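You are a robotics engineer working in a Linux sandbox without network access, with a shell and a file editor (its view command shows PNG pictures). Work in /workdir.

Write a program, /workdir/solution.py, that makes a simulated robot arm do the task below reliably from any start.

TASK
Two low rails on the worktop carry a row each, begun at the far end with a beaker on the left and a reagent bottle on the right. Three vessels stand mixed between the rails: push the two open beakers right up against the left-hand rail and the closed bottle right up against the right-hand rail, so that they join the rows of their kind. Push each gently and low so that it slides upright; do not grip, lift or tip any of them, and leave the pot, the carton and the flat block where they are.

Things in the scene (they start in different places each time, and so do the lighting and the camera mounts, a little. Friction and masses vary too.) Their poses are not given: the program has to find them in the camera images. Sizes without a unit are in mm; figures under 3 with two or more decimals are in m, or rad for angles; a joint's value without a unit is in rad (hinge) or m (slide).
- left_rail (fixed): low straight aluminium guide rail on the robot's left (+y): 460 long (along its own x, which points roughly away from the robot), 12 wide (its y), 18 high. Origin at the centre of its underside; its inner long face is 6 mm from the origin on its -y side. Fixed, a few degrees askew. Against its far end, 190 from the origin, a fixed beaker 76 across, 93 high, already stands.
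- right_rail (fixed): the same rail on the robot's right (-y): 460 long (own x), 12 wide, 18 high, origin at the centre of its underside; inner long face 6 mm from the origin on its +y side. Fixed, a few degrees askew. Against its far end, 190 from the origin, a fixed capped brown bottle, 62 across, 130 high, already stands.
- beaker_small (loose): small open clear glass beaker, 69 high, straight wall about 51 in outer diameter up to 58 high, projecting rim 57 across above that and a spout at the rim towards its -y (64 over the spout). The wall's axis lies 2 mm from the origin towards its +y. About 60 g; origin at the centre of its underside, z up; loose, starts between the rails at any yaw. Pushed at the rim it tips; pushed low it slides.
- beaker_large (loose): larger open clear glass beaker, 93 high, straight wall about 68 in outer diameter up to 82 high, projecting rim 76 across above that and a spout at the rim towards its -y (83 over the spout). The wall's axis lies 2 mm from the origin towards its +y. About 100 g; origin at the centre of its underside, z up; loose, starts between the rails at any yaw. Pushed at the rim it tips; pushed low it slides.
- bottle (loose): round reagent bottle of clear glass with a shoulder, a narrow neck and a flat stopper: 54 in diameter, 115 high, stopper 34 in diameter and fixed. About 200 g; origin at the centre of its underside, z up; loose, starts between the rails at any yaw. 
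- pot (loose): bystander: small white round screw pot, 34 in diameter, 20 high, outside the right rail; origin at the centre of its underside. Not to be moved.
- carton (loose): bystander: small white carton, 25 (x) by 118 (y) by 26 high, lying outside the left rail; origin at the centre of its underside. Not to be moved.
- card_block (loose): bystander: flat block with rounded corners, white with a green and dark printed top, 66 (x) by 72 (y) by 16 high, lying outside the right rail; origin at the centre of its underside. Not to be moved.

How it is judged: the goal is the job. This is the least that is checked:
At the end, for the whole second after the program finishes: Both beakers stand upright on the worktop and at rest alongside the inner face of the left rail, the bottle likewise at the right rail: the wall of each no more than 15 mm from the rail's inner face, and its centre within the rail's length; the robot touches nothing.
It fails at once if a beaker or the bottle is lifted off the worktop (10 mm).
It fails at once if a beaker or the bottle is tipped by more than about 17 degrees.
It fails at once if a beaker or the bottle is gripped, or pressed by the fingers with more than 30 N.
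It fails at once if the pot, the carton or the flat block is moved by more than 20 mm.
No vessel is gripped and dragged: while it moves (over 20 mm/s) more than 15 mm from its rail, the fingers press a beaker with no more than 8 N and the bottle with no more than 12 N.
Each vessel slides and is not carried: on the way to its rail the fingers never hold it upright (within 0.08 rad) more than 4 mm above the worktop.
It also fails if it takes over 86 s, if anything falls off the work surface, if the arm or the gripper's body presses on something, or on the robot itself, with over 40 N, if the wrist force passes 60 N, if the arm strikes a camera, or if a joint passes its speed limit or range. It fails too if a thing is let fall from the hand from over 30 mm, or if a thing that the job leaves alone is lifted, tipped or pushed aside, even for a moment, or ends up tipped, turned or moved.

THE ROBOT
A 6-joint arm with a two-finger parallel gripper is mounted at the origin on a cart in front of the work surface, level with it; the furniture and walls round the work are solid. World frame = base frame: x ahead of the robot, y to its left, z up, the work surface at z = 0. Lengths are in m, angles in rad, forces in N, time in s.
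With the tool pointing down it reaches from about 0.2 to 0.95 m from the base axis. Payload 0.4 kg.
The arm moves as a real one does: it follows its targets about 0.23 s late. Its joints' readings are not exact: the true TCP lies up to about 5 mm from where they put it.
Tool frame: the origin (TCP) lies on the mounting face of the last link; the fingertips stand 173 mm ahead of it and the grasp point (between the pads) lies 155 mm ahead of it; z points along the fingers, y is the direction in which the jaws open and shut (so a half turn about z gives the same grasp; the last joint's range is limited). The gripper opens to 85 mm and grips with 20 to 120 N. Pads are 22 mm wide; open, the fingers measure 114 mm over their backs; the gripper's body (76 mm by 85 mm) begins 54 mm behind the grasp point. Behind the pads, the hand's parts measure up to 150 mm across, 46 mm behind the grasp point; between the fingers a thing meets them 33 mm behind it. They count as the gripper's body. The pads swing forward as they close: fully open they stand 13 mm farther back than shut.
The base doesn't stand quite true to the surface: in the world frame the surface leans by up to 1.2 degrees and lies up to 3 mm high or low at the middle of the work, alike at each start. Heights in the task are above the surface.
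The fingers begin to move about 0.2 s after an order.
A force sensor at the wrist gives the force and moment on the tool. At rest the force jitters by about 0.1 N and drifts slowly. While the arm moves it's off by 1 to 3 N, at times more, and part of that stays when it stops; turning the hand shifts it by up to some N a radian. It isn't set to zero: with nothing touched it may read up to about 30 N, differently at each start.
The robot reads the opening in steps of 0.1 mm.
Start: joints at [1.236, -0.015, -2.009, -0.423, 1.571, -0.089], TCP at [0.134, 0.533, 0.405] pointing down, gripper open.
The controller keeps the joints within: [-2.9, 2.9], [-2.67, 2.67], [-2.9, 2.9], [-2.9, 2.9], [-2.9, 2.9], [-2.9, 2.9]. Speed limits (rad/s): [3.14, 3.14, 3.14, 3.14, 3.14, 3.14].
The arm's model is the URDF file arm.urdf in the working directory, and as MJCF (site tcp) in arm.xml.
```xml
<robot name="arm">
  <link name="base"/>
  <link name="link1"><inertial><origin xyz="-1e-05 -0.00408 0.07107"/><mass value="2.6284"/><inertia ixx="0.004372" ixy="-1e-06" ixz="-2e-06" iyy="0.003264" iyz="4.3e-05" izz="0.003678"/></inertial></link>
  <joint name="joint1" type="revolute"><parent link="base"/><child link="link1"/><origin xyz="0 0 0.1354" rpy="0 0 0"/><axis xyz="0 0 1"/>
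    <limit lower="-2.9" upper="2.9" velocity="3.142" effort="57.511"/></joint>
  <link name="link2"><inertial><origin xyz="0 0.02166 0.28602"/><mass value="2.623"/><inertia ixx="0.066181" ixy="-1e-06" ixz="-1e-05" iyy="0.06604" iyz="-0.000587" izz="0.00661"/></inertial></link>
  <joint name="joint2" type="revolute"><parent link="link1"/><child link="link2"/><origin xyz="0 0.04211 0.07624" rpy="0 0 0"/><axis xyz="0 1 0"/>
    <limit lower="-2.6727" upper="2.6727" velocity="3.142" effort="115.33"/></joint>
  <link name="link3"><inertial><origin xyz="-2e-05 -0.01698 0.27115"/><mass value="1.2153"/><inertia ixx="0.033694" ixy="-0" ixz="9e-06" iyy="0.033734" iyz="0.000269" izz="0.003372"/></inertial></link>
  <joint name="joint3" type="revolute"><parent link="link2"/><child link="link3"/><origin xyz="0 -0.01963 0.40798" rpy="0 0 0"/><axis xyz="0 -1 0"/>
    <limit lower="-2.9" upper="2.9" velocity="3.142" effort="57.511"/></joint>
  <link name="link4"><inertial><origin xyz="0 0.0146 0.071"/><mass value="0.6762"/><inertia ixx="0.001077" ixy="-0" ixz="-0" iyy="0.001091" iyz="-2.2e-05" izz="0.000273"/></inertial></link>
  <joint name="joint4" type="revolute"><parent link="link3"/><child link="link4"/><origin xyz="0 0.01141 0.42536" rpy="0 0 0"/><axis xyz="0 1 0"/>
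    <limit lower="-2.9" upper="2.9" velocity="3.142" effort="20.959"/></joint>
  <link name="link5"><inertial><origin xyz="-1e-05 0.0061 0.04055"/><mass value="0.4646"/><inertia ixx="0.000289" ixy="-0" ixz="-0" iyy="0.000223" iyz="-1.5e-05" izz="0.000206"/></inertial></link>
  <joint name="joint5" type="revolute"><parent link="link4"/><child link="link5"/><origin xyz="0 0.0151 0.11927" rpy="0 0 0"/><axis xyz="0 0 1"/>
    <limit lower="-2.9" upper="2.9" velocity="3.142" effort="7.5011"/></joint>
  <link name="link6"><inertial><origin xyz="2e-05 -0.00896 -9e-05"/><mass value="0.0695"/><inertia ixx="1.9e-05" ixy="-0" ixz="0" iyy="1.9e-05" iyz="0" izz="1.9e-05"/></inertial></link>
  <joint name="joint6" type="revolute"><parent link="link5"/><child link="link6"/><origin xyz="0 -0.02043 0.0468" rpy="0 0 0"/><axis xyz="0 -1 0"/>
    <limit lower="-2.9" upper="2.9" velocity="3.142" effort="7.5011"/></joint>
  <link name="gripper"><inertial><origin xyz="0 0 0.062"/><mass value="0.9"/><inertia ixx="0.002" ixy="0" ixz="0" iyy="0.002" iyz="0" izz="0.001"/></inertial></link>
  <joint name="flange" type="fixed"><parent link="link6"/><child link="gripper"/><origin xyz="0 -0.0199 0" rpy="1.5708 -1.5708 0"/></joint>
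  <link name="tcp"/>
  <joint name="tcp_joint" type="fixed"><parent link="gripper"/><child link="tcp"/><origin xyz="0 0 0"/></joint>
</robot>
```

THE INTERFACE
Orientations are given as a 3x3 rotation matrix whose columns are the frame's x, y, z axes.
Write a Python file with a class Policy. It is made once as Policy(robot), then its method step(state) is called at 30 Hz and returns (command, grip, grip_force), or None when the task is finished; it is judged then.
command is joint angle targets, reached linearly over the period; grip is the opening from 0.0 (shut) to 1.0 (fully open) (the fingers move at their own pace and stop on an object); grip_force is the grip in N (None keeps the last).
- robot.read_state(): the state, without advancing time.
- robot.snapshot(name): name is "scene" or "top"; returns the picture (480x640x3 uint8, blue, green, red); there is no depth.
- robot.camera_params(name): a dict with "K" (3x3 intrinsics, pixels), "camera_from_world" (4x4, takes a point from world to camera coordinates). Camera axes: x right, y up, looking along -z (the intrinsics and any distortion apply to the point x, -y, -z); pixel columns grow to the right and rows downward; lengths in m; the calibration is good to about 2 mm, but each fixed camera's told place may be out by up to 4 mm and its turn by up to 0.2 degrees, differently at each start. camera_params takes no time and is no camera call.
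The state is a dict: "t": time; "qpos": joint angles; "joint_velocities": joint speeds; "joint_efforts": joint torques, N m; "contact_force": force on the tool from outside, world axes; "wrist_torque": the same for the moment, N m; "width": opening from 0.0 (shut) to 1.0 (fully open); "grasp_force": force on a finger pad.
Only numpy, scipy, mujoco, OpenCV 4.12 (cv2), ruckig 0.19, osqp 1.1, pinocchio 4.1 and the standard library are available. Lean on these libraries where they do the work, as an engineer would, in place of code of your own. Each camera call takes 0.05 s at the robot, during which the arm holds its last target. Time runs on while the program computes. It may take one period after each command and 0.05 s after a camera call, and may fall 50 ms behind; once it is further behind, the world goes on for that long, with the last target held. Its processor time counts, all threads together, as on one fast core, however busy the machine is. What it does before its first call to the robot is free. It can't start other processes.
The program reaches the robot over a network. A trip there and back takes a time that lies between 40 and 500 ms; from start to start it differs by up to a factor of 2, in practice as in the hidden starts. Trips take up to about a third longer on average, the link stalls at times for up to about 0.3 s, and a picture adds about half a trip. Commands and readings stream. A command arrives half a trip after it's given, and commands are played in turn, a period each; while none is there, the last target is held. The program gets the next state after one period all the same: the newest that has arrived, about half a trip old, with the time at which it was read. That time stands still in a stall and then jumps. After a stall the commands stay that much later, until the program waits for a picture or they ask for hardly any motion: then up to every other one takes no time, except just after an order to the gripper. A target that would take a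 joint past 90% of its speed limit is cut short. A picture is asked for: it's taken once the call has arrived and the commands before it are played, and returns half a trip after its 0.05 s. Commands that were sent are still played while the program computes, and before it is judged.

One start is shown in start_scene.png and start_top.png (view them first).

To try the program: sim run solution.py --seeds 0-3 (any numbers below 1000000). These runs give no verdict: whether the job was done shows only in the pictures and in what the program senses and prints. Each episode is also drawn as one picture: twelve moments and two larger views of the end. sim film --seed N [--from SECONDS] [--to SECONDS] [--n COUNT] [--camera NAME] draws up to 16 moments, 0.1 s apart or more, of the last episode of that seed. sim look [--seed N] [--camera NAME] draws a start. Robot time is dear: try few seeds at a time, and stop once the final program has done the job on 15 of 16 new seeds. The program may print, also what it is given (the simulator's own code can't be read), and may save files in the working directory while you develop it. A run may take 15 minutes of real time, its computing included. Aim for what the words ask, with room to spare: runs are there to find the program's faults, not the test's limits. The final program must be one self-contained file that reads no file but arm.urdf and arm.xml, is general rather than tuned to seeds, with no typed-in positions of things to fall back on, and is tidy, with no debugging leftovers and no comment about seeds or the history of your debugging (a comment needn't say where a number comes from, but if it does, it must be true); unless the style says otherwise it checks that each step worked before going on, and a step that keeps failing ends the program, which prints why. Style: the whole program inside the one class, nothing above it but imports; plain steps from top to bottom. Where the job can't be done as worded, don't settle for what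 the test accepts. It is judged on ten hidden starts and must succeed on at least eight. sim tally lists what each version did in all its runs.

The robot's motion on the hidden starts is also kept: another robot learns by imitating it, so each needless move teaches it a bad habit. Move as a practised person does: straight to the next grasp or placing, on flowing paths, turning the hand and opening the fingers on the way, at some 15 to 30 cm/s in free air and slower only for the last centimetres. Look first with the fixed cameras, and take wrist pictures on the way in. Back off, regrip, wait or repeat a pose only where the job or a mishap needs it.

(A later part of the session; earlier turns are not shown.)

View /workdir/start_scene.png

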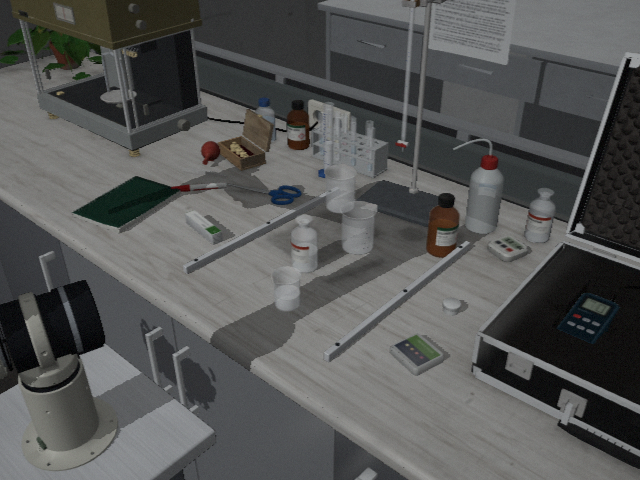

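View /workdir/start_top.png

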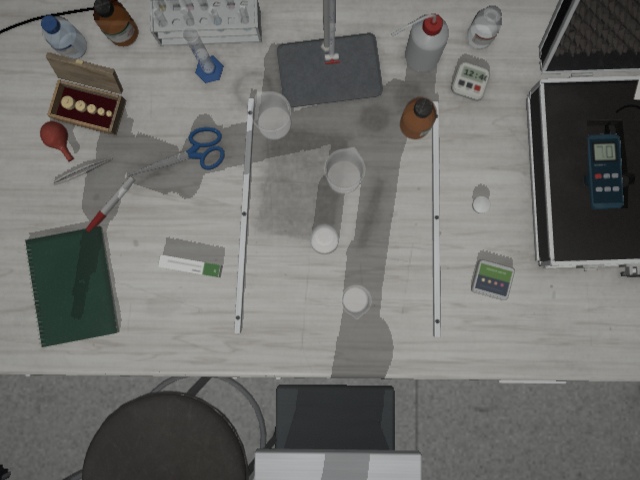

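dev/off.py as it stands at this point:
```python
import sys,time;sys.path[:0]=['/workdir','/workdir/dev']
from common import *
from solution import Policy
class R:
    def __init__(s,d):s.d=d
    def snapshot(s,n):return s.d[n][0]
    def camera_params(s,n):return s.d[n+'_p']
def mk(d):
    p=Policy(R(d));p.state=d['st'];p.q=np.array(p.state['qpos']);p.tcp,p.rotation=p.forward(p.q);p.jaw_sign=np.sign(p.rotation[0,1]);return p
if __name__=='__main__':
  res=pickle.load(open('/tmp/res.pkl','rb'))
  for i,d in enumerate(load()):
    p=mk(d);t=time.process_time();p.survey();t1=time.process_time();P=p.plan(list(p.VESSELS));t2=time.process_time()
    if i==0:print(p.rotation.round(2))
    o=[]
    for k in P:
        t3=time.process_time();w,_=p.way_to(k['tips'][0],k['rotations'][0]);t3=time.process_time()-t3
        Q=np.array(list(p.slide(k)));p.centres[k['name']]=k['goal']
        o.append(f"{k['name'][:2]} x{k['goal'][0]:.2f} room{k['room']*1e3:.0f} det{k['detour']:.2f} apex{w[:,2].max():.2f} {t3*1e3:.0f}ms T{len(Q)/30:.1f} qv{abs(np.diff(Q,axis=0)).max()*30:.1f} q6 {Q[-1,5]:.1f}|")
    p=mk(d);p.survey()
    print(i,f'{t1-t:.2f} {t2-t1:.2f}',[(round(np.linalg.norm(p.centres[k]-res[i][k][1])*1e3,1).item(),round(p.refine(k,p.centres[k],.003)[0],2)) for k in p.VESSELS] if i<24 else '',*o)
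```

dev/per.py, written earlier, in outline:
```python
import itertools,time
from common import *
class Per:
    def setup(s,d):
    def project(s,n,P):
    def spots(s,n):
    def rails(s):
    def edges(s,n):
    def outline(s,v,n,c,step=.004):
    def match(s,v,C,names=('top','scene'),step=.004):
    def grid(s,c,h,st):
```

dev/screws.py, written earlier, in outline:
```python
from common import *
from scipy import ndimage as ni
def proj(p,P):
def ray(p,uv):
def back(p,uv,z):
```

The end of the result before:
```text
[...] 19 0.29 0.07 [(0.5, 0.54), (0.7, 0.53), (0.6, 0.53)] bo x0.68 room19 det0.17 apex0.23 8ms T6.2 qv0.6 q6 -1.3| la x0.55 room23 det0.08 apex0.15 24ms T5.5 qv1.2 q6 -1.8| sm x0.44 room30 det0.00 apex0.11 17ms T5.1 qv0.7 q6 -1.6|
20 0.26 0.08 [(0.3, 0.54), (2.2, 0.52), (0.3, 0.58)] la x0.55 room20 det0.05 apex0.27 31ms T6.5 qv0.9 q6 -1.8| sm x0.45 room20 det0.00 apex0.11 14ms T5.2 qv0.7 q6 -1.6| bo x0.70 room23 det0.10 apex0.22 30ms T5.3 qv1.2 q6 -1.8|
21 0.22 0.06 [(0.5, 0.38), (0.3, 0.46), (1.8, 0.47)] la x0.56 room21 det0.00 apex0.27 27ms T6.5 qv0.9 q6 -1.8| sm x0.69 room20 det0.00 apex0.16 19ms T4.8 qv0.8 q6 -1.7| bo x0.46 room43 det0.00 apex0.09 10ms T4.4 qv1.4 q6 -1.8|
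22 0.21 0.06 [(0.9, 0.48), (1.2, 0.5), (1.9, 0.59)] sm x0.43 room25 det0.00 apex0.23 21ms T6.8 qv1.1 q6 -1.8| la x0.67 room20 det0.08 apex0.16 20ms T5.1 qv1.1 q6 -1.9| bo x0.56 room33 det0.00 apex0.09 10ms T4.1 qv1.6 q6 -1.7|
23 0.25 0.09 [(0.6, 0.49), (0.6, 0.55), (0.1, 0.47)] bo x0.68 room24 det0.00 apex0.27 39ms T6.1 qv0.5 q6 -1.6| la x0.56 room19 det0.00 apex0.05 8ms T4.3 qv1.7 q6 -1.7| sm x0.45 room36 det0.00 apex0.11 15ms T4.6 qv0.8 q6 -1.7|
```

```bash
cd /workdir; cat > dev/chk.py <<'E'
from off import *
from per import Per
for i,d in enumerate(load()):
    p=mk(d);p.survey();o=[]
    E=p.edges
    for k,c in p.centres.items():
        r=[]
        for n in E:
            p.edges={n:E[n]};s,x=p.refine(k,c,.009);r.append(f'{s:.2f} {((x-c)*1e3).round(1)}')
        o.append(' '.join(r))
    p.edges=E
    # screw residual
    W=np.array([r['face']-.006*r['inward']-t*r['along'] for r in p.rails.values() for t in(.2,0)])
    a,sa=p.dark_spots('scene');dd=np.linalg.norm(a[:,None]-W,axis=2)
    q=Per();q.setup(d);q.rails()
    print(i,(dd.min(0)*1e3).round(1),sa[dd.argmin(0)].round(2),round(abs(q.W-W).max()*1e3,1),' | '.join(o))
E
OMP_NUM_THREADS=1 python dev/chk.py
```

```text
0 [0.7 0.1 0.9 0.1] [0.15 0.11 0.18 0.14] 1.0 0.52 [0.  0.6] 0.40 [-1.2 -1.2] | 0.67 [-0.6  1.8] 0.46 [ 0.6 -0.6] | 0.61 [0.  0.6] 0.46 [-0.3 -1.8]
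1 [0.7 0.7 0.8 0.7] [0.2  0.08 0.17 0.19] 1.2 0.70 [ 0.6 -0.9] 0.58 [-0.6 -0.6] | 0.74 [-0.3 -0. ] 0.47 [0.9 0.6] | 0.69 [ 0.6 -0. ] 0.61 [-2.1 -0.6]
2 [0.1 0.2 0.1 0.2] [0.13 0.09 0.19 0.15] 0.4 0.62 [-0.3  1.5] 0.57 [ 0.  -1.2] | 0.67 [ 0. -0.] 0.46 [0.6 0.6] | 0.55 [-0.3  0. ] 0.40 [1.2 0.3]
3 [0.1 0.2 0.1 0.2] [0.1  0.08 0.14 0.13] 0.2 0.53 [-1.2  0. ] 0.50 [0.6 0.3] | 0.65 [ 1.8 -0.3] 0.43 [0.3 0.6] | 0.54 [-0.6  1.8] 0.38 [-0.6 -1.2]
4 [1.3 0.2 0.6 0.2] [0.1  0.1  0.13 0.14] 1.2 0.56 [-1.2 -0.3] 0.53 [ 1.5 -0. ] | 0.61 [ 0.6 -0.3] 0.49 [-1.5  0. ] | 0.61 [ 0.6 -0.3] 0.58 [-0.6 -0.6]
5 [2.  1.6 1.6 1.6] [0.18 0.11 0.23 0.16] 0.8 0.59 [-0.6 -0.3] 0.55 [1.2 0.6] | 0.63 [ 0.9 -1.8] 0.41 [1.2 2.4] | 0.55 [0.6 0.3] 0.64 [ 0.  -0.3]
6 [1.  0.2 0.5 0.2] [0.12 0.09 0.17 0.13] 1.0 0.56 [1.5 5.7] 0.64 [-0.3 -0. ] | 0.61 [0.3 0. ] 0.45 [0. 0.] | 0.59 [0.  1.2] 0.64 [-0.9 -1.2]
7 [0.3 0.2 0.2 0.2] [0.16 0.1  0.15 0.15] 0.2 0.42 [-0.9  0.9] 0.42 [0.6 0.3] | 0.50 [1.2 0.6] 0.45 [-0.6 -0.6] | 0.45 [-0.3  0.3] 0.44 [-0.3 -0.3]
8 [1.  0.2 0.2 0.2] [0.15 0.12 0.2  0.18] 1.1 0.48 [-0.3  0.3] 0.53 [ 0.9 -0.3] | 0.59 [ 0.3 -0.6] 0.45 [0.  0.6] | 0.61 [-0.3  0.6] 0.56 [ 0.9 -0.6]
9 [0.4 0.2 0.5 0.2] [0.14 0.09 0.15 0.15] 0.5 0.52 [0.3 0.3] 0.55 [-0.6 -0.6] | 0.67 [-0.3 -0.3] 0.41 [1.2 0.6] | 0.63 [0. 0.] 0.59 [-0.6 -0.6]
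10 [1.  0.2 0.4 0.2] [0.13 0.09 0.13 0.13] 1.1 0.53 [5.7 0.3] 0.51 [ 0.6 -0. ] | 0.66 [1.2 2.7] 0.35 [ 0.6 -0.6] | 0.68 [ 0.3 -0.3] 0.48 [-0.9  0. ]
11 [0.6 0.1 0.3 0.1] [0.11 0.1  0.15 0.17] 0.7 0.55 [-0.3  0.6] 0.36 [ 0.  -0.9] | 0.71 [ 1.8 -0.9] 0.38 [-0.6  0.3] | 0.69 [ 0.6 -0.3] 0.51 [-0.6 -0.6]
12 [0.8 0.2 0.5 0.2] [0.14 0.09 0.2  0.2 ] 0.7 0.61 [0.  0.9] 0.53 [ 0.3 -1.2] | 0.55 [-0.9  1.5] 0.52 [0.3 0.6] | 0.70 [0. 0.] 0.57 [0. 0.]
13 [0.5 0.5 0.5 0.5] [0.13 0.1  0.21 0.18] 0.0 0.47 [2.7 0.3] 0.43 [-0.9 -1.5] | 0.68 [-0.3 -0.3] 0.39 [1.2 1.5] | 0.68 [0.3 0.3] 0.48 [-0.9 -0.9]
14 [1.2 0.2 0.4 0.2] [0.1  0.1  0.12 0.11] 1.1 0.57 [-0.3  0.9] 0.46 [ 0.  -0.9] | 0.67 [0.  0.6] 0.43 [-0.9 -0.9] | 0.52 [-1.2  1.8] 0.51 [-1.2 -1.5]
15 [0.4 0.2 0.2 0.2] [0.14 0.12 0.2  0.16] 0.3 0.58 [-0.9  0.6] 0.53 [1.2 0. ] | 0.56 [ 0. -0.] 0.47 [-0.3  0.6] | 0.52 [-2.4  0.6] 0.54 [ 0. -0.]
16 [0.6 0.1 0.1 0.1] [0.13 0.12 0.2  0.17] 0.7 0.48 [0.9 3.6] 0.43 [ 0. -0.] | 0.62 [ 0.9 -0.3] 0.41 [-0.3 -0.3] | 0.50 [ 0.3 -1.2] 0.54 [-0.6 -0.3]
17 [0.9 0.2 0.7 0.2] [0.16 0.14 0.2  0.19] 0.9 0.56 [-0.3  0.6] 0.44 [ 0.3 -2.4] | 0.66 [ 0.3 -0.3] 0.47 [0.  0.3] | 0.63 [ 0. -0.] 0.56 [-0.3 -0.3]
18 [1.7 0.2 0.3 0.2] [0.11 0.1  0.12 0.12] 1.7 0.59 [0.  0.3] 0.56 [-0.3  0. ] | 0.69 [ 0.  -0.9] 0.42 [0.9 0.6] | 0.69 [ 0.6 -0.3] 0.55 [-0.3 -0. ]
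19 [0.8 0.2 0.2 0.2] [0.14 0.14 0.2  0.16] 0.7 0.59 [0.  0.6] 0.52 [ 0.6 -0.9] | 0.62 [1.5 0.3] 0.45 [-0.3 -0.3] | 0.57 [ 0.3 -0. ] 0.49 [-0.3 -0.3]
20 [0.  0.2 0.3 0.2] [0.16 0.11 0.17 0.14] 0.5 0.55 [0.  0.9] 0.53 [ 0.3 -0.3] | 0.63 [-0.9 -0. ] 0.41 [ 0.3 -0. ] | 0.58 [-0.6  0.6] 0.61 [ 0.  -0.9]
21 [0.3 0.1 0.7 0.1] [0.16 0.12 0.14 0.11] 0.6 0.54 [-1.5  4.2] 0.24 [-0.6 -1.5] | 0.55 [0.  0.6] 0.39 [-1.2 -1.2] | 0.64 [0.3 0. ] 0.32 [-0.9 -0.9]
22 [0.9 0.1 0.5 0.1] [0.14 0.07 0.12 0.09] 0.8 0.46 [ 0.3 -0.3] 0.50 [0.6 0.6] | 0.55 [-0.3  3. ] 0.47 [0. 0.] | 0.68 [0.3 0.3] 0.53 [-0.3 -0.9]
23 [0.2 0.1 0.2 0.1] [0.1  0.07 0.16 0.12] 0.2 0.56 [0.3 0.3] 0.42 [-0.9 -0.6] | 0.67 [ 0.3 -0.9] 0.47 [0.3 1.2] | 0.51 [-1.8  0.9] 0.43 [ 0.  -0.3]
```

```bash
cd /workdir; mkdir -p logs; cat > dev/tail.py <<'E'

import pickle, time
_Base = Policy
class _Rob:
    def __init__(s, r, log): s.r=r; s.log=log
    def snapshot(s, n):
        a=s.r.snapshot(n); s.log['pics'].append((len(s.log['steps']), n, a)); return a
    def camera_params(s, n):
        p=s.r.camera_params(n); s.log[n+'_p']=p; return p
class Policy(_Base):
    def __init__(s, robot):
        s.log={'pics':[], 'steps':[], 'ref':[]}
        super().__init__(_Rob(robot, s.log))
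    def refine(s, name, c, w):
        r=super().refine(name, c, w)
        if w>0.0061:
            s.log['ref'].append((len(s.log['steps']), len(s.log['pics']), name, c, r))
            rail=s.rails[s.VESSELS[name]['side']]
            print(f"t{s.state['t']:.1f} {name} score {r[0]:.2f} off {((r[1]-c)*1e3).round(1)} gap {((r[1]-rail['face'])@rail['inward']-s.VESSELS[name]['radius'])*1e3:.1f}")
        return r
    def step(s, st):
        o=super().step(st)
        s.log['steps'].append((st, None if o is None else o[0].copy()))
        if o is None:
            s.log['rails']=getattr(s,'rails',None); s.log['cams']=s.cameras
            f=f'/workdir/logs/{time.time_ns()}.pkl'; print(f); pickle.dump(s.log, open(f,'wb'))
        return o
E
cat solution.py dev/tail.py > dev/run.py; sim run dev/run.py --seeds 0-1 --film; ls pics
```

```text
seed 0: ran (27.2 s, 0.23 s of it while the program computed)
  peaks (forces smoothed over 0.04 s; joint_speed as a share of its limit): {'wrist_N': 10.85, 'joint_speed': 0.39}
  printed:
    t6.7 bottle score 0.45 off [0.6 4.8] gap 16.8
    t8.5 bottle score 0.42 off [1.2 4.2] gap -0.6
    t14.4 large beaker score 0.38 off [0.3 0.3] gap 11.7
    t15.9 large beaker score 0.38 off [ 0.3 -3. ] gap 3.3
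    t21.8 small beaker score 0.36 off [0.9 0.9] gap 11.0
    t23.5 small beaker score 0.35 off [-0.3  0. ] gap 1.0
    t25.3 large beaker score 0.29 off [-1.8 -4.2] gap 4.3
    t25.3 small beaker score 0.41 off [2.1 0. ] gap 0.8
    t25.3 bottle score 0.44 off [-0.3  0.3] gap -0.3
    Done. Gaps to the rails, mm: {'large beaker': 4.3, 'small beaker': 0.8, 'bottle': -0.3}
    /workdir/logs/1799220749574819489.pkl
seed 1: ran (26.12 s, 0.2 s of it while the program computed)
  peaks (forces smoothed over 0.04 s; joint_speed as a share of its limit): {'wrist_N': 2.02, 'joint_speed': 0.4}
  printed:
    t7.0 bottle score 0.48 off [0.  6.6] gap 18.6
    t8.8 bottle score 0.48 off [-0.3  8.4] gap 1.8
    t14.6 large beaker score 0.28 off [-3.3  3.6] gap 8.2
    t16.0 large beaker score 0.29 off [-3.   3.3] gap 0.3
    t21.3 small beaker score 0.35 off [-2.4  3.3] gap 8.6
    t22.6 small beaker score 0.34 off [-2.1  2.4] gap 0.9
    t24.3 large beaker score 0.27 off [-4.2 -0.9] gap 1.0
    t24.3 small beaker score 0.45 off [ 1.2 -1.8] gap 2.8
    t24.3 bottle score 0.52 off [-0.3 -0.9] gap 0.9
    Done. Gaps to the rails, mm: {'large beaker': 1.0, 'small beaker': 2.8, 'bottle': 0.9}
    /workdir/logs/1799220746168334252.pkl
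seed 0 drawn, picture: /workdir/pics/film_26_0.png
seed 1 drawn, picture: /workdir/pics/film_26_1.png
2 run
film_26_0.png
film_26_1.png
look_1.png
```

View /workdir/pics/film_26_0.png

```bash
cd /workdir; cat > dev/plot.py <<'E'
from off import *
def trace(f):
    L=pickle.load(open(f,'rb'));p=Policy(None);S=L['steps'][:-1]
    def tip(q):
        p.tcp,p.rotation=p.forward(q);return p.tip()
    return L,p,np.array([s['t'] for s,_ in S]),np.array([tip(s['qpos']) for s,_ in S]),np.array([tip(q) for _,q in S]),np.array([s['contact_force'] for s,_ in S])
def panel(ys,cols,lo,hi,title,marks):
    H,W=230,1800;im=np.full((H,W,3),255,'u1');n=len(ys[0])
    for v in np.linspace(lo,hi,5):
        y=int((hi-v)/(hi-lo)*(H-1));cv2.line(im,(0,y),(W,y),(220,)*3);cv2.putText(im,f'{v:g}',(0,min(max(y,12),H-2)),0,.4,(0,0,0))
    for m in marks:cv2.line(im,(int(m/n*W),0),(int(m/n*W),H),(150,150,150))
    for y,c in zip(ys,cols):cv2.polylines(im,[np.c_[np.arange(n)/n*W,(hi-y)/(hi-lo)*(H-1)].astype('i4')],False,c,1,cv2.LINE_AA)
    cv2.putText(im,title,(60,15),0,.5,(0,0,0));return im
if __name__=='__main__':
    L,p,t,m,c,F=trace(sys.argv[1]);C=[(0,0,255),(0,160,0),(255,0,0)];M=[k for k,_,_ in L['pics']]
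    sp=lambda x:np.r_[0,np.linalg.norm(np.diff(x,axis=0),axis=1)*30]
    cv2.imwrite('/tmp/p.png',np.vstack([panel([m[:,2]*1e3,c[:,2]*1e3],C,0,80,'z meas/cmd',M),panel([sp(m),sp(c)],C,0,.32,'speed',M),panel(((m-c)*1e3).T,C,-6,6,'meas-cmd',M),panel((F-F[0]).T,C,-10,10,'F',M),panel([np.array([s['grasp_force'] for s,_ in L['steps'][:-1]])],C,0,4,'pad',M)]))
    print(L['steps'][-1][0]['width']*85)
    # crops
    p.cameras=L['cams'];T=[]
    for k,n,name,c0,(s,c1) in L['ref']:
        col=[]
        for _,cam,img in L['pics'][n-2:n]:
            u=p.project(cam,np.array([[*c1,.04]]))[0].round().astype(int);z=3
            im=cv2.resize(cv2.normalize(img[u[1]-50:u[1]+50,u[0]-40:u[0]+40],None,0,255,32),None,fx=z,fy=z,interpolation=cv2.INTER_CUBIC)
            a=np.linspace(0,6.28,16)
            for r,h in p.VESSELS[name]['rings']:
                for x in p.project(cam,np.c_[c1[0]+r*np.cos(a),c1[1]+r*np.sin(a),h+0*a]):cv2.circle(im,tuple(((x-u+[40,50]+.5)*z-.5).round().astype(int)),1,(0,0,255),-1)
            col.append(im)
        T.append(np.vstack(col))
    cv2.imwrite('/tmp/c.png',np.hstack(T))
E
python dev/plot.py logs/1799220749574819489.pkl
```

View /tmp/p.png

View /tmp/c.png

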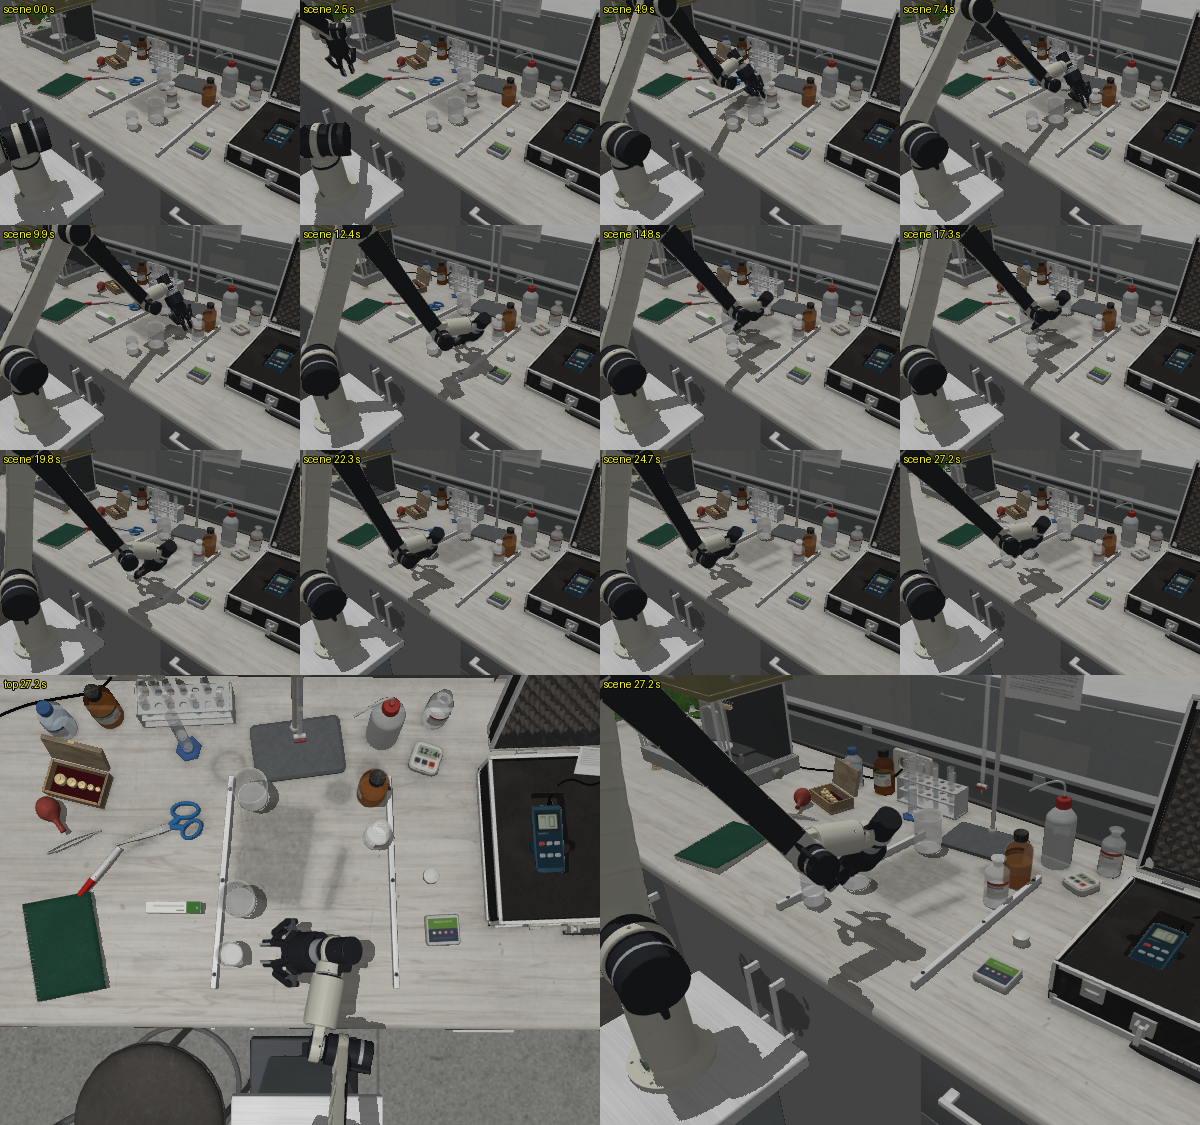

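```text
27.94847775175644
```

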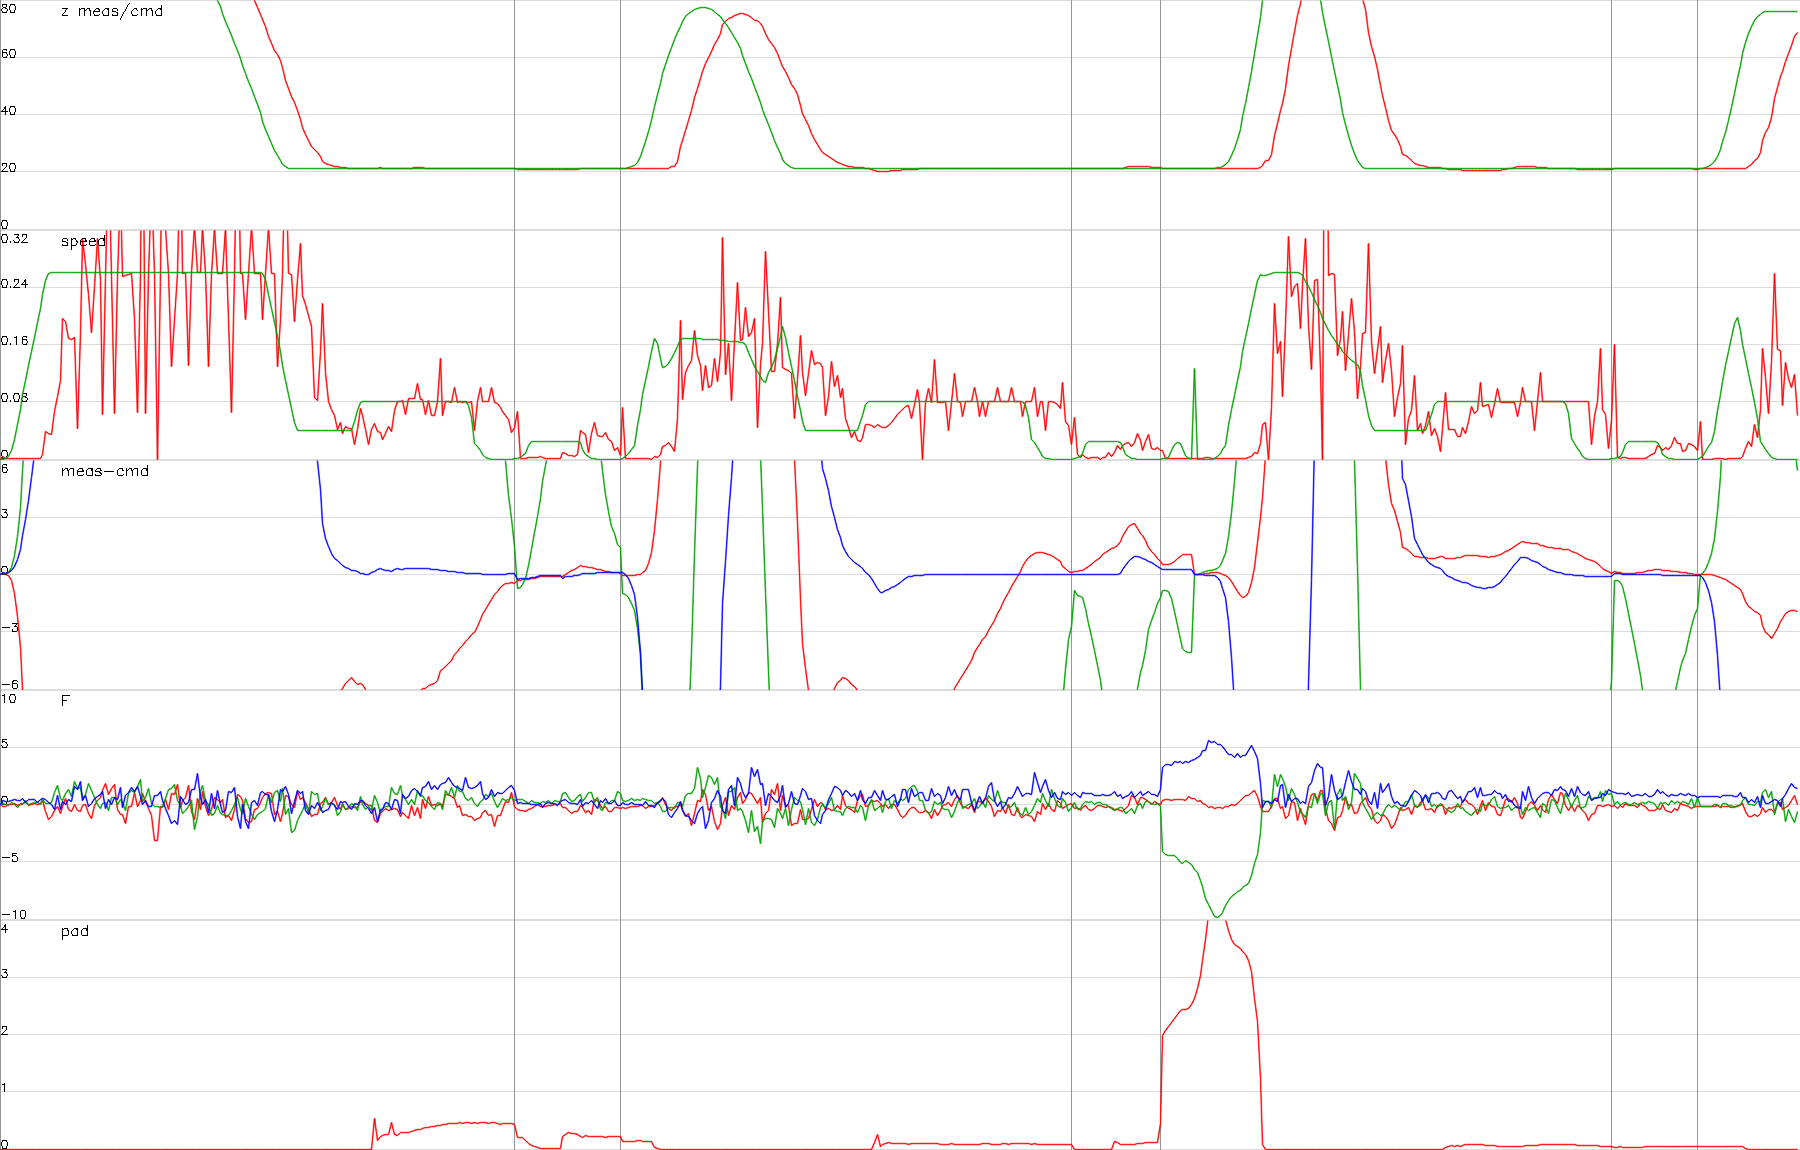

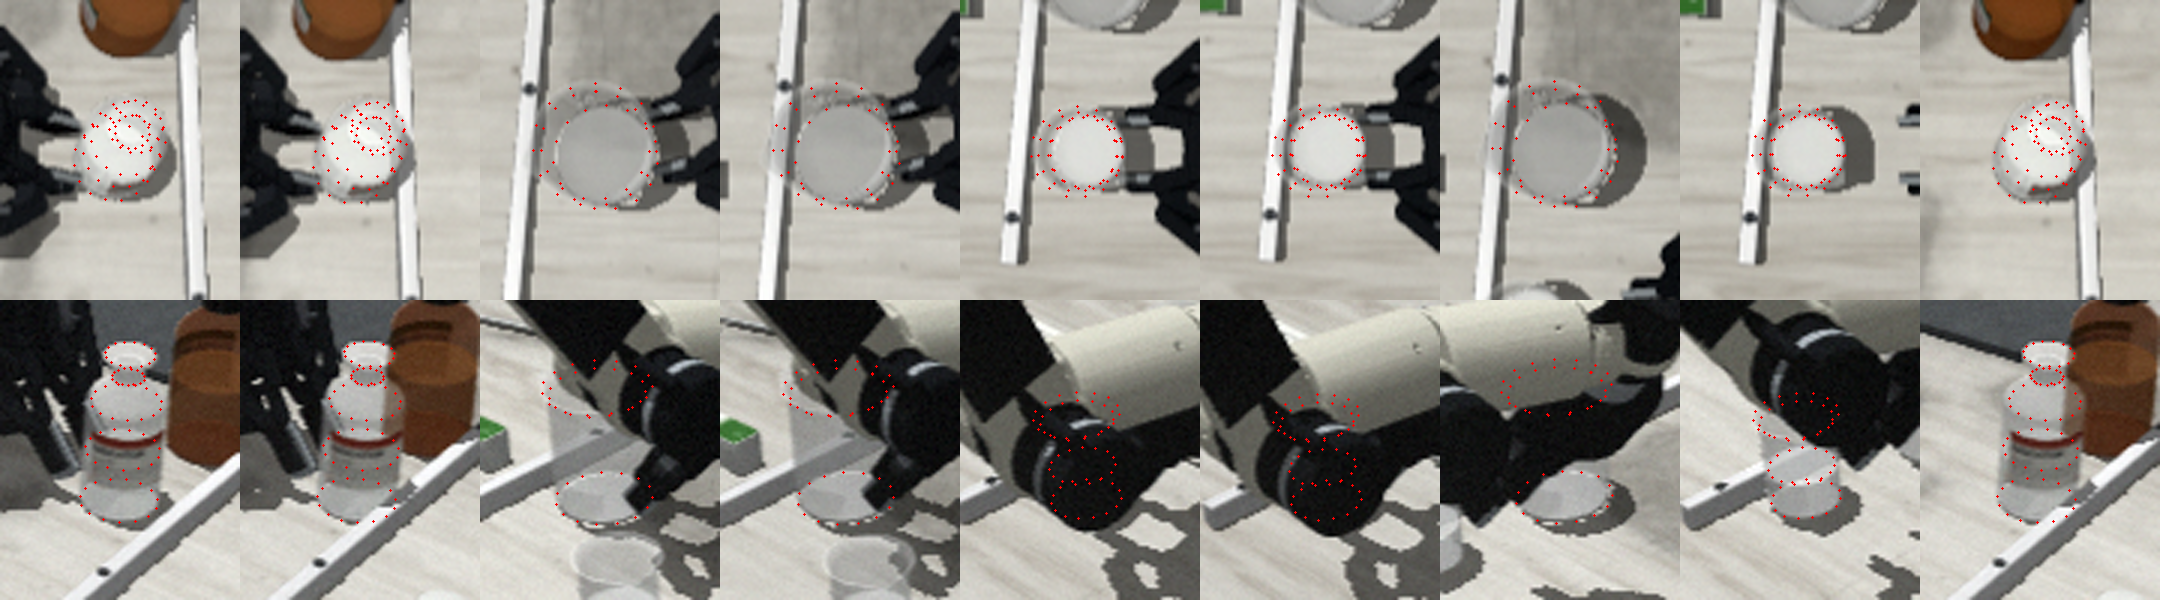

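```bash
cd /workdir; cat > /tmp/a.py <<'E'
import sys;sys.path.insert(0,'/workdir/dev')
from plot import *
np.set_printoptions(linewidth=200,suppress=True)
for f in sorted(glob.glob('logs/*.pkl')):
    L,p,t,m,c,F=trace(f);g=np.array([s['grasp_force'] for s,_ in L['steps'][:-1]])
    on=[i for i in range(30,len(g)) if g[i]>0 and g[i-25:i].max()==0]
    p.cameras=L['cams'];p.rails=L['rails']
    class RR:
        def snapshot(s,n):return dict((a,b) for _,a,b in L['pics'][:2])[n]
    p.robot=RR();p.take_pictures();p.find_vessels()
    for i in on:
        n=min(p.centres,key=lambda n:np.linalg.norm(p.centres[n]-m[i,:2]))
        print(n,'dist-depth',round((np.linalg.norm(p.centres[n]-m[i,:2])-p.cradle_depth(n))*1e3,1),g[i-2:i+70:1].round(2))
p.cameras=L['cams']
from screws import ray
d=load()[1]
def tri(a,b):
    o1,d1=ray(d['top_p'],np.array([a],float));o2,d2=ray(d['scene_p'],np.array([b],float));t=np.linalg.lstsq(np.c_[d1[0],-d2[0]],o2-o1,rcond=None)[0];return o1+t[0]*d1[0],o2+t[1]*d2[0]
cv2.imwrite('/tmp/z.png',np.hstack([d['top'][0],d['scene'][0]]))
from screws import back
print(back(d['scene_p'],np.array([[131,140.],[47,102],[540,425],[480,378]]),0))
E
python /tmp/a.py
```

```text
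bottle dist-depth -9.4 [0.   0.   0.56 0.4  0.29 0.32 0.62 0.38 0.31 0.37 0.38 0.37 0.38 0.4  0.42 0.43 0.44 0.45 0.46 0.47 0.47 0.47 0.49 0.49 0.51 0.5  0.52 0.5  0.52 0.52 0.52 0.54 0.54 0.52 0.51 0.55 0.55 0.55 0.53
 0.55 0.54 0.52 0.55 0.55 0.52 0.53 0.53 0.52 0.52 0.55 0.55 0.55 0.54 0.55 0.55 0.53 0.54 0.52 0.52 0.52 0.52 0.5  0.51 0.51 0.51 0.21 0.19 0.19 0.19 0.18 0.18 0.18]
large beaker dist-depth 6.1 [0.   0.   0.15 0.19 0.14 0.13 0.14 0.16 0.16 0.16 0.16 0.16 0.16 0.17 0.17 0.17 0.15 0.12 0.11 0.1  0.1  0.1  0.1  0.1  0.1  0.1  0.1  0.1  0.1  0.1  0.1  0.1  0.1  0.1  0.1  0.1  0.1  0.1  0.1
 0.1  0.1  0.1  0.1  0.1  0.1  0.1  0.1  0.1  0.1  0.1  0.1  0.1  0.1  0.1  0.1  0.1  0.1  0.1  0.11 0.13 0.13 0.14 0.16 0.16 0.16 0.15 0.15 0.14 0.14 0.14 0.14 0.15]
small beaker dist-depth 0.6 [0.   0.   0.02 0.15 0.13 0.11 0.11 0.11 0.1  0.08 0.08 0.07 0.07 0.07 0.07 0.07 0.07 0.07 0.07 0.07 0.07 0.07 0.07 0.07 0.07 0.07 0.07 0.07 0.07 0.07 0.07 0.07 0.07 0.07 0.07 0.07 0.07 0.07 0.07
 0.07 0.08 0.09 0.1  0.1  0.11 0.11 0.11 0.11 0.11 0.11 0.12 0.12 0.12 0.12 0.11 0.11 0.11 0.11 0.11 0.1  0.09 0.09 0.09 0.09 0.08 0.08 0.08 0.06 0.06 0.06 0.06 0.06]
bottle dist-depth -5.2 [0.   0.   0.53 0.14 0.23 0.24 0.25 0.25 0.47 0.26 0.23 0.29 0.29 0.29 0.29 0.31 0.32 0.33 0.34 0.36 0.37 0.38 0.39 0.39 0.41 0.42 0.42 0.43 0.44 0.44 0.45 0.44 0.46 0.45 0.46 0.45 0.45 0.46 0.45
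 0.47 0.47 0.46 0.45 0.46 0.46 0.44 0.43 0.44 0.44 0.45 0.44 0.43 0.2  0.2  0.21 0.15 0.09 0.06 0.05 0.03 0.01 0.01 0.   0.   0.01 0.   0.   0.01 0.21 0.25 0.29 0.26]
large beaker dist-depth -0.5 [0.   0.   0.11 0.25 0.04 0.07 0.09 0.11 0.09 0.09 0.09 0.09 0.09 0.09 0.09 0.09 0.09 0.09 0.09 0.09 0.09 0.09 0.09 0.09 0.09 0.09 0.09 0.09 0.09 0.09 0.09 0.09 0.09 0.09 0.09 0.09 0.09 0.09 0.09
 0.09 0.09 0.09 0.09 0.09 0.09 0.09 0.09 0.09 0.09 0.09 0.09 0.09 0.09 0.09 0.09 0.09 0.09 0.09 0.09 0.09 0.09 0.09 0.09 0.09 0.09 0.08 0.08 0.08 0.08 0.08 0.08 0.08]
small beaker dist-depth -1.3 [0.   0.   0.03 0.05 0.06 0.05 0.06 0.04 0.06 0.08 0.07 0.07 0.07 0.07 0.07 0.07 0.07 0.06 0.06 0.05 0.05 0.05 0.05 0.05 0.05 0.05 0.05 0.05 0.05 0.05 0.05 0.06 0.06 0.06 0.07 0.07 0.07 0.07 0.07
 0.07 0.07 0.07 0.07 0.07 0.07 0.07 0.07 0.07 0.07 0.07 0.07 0.06 0.06 0.06 0.06 0.06 0.05 0.05 0.05 0.05 0.05 0.03 0.03 0.04 0.03 0.02 0.03 0.03 0.03 0.03 0.03 0.03]
[[ 0.57483483  0.72477585  0.        ]
 [ 0.53421034  1.10188163  0.        ]
 [ 0.48966701 -0.5109308   0.        ]
 [ 0.50703257 -0.39435601  0.        ]]
```

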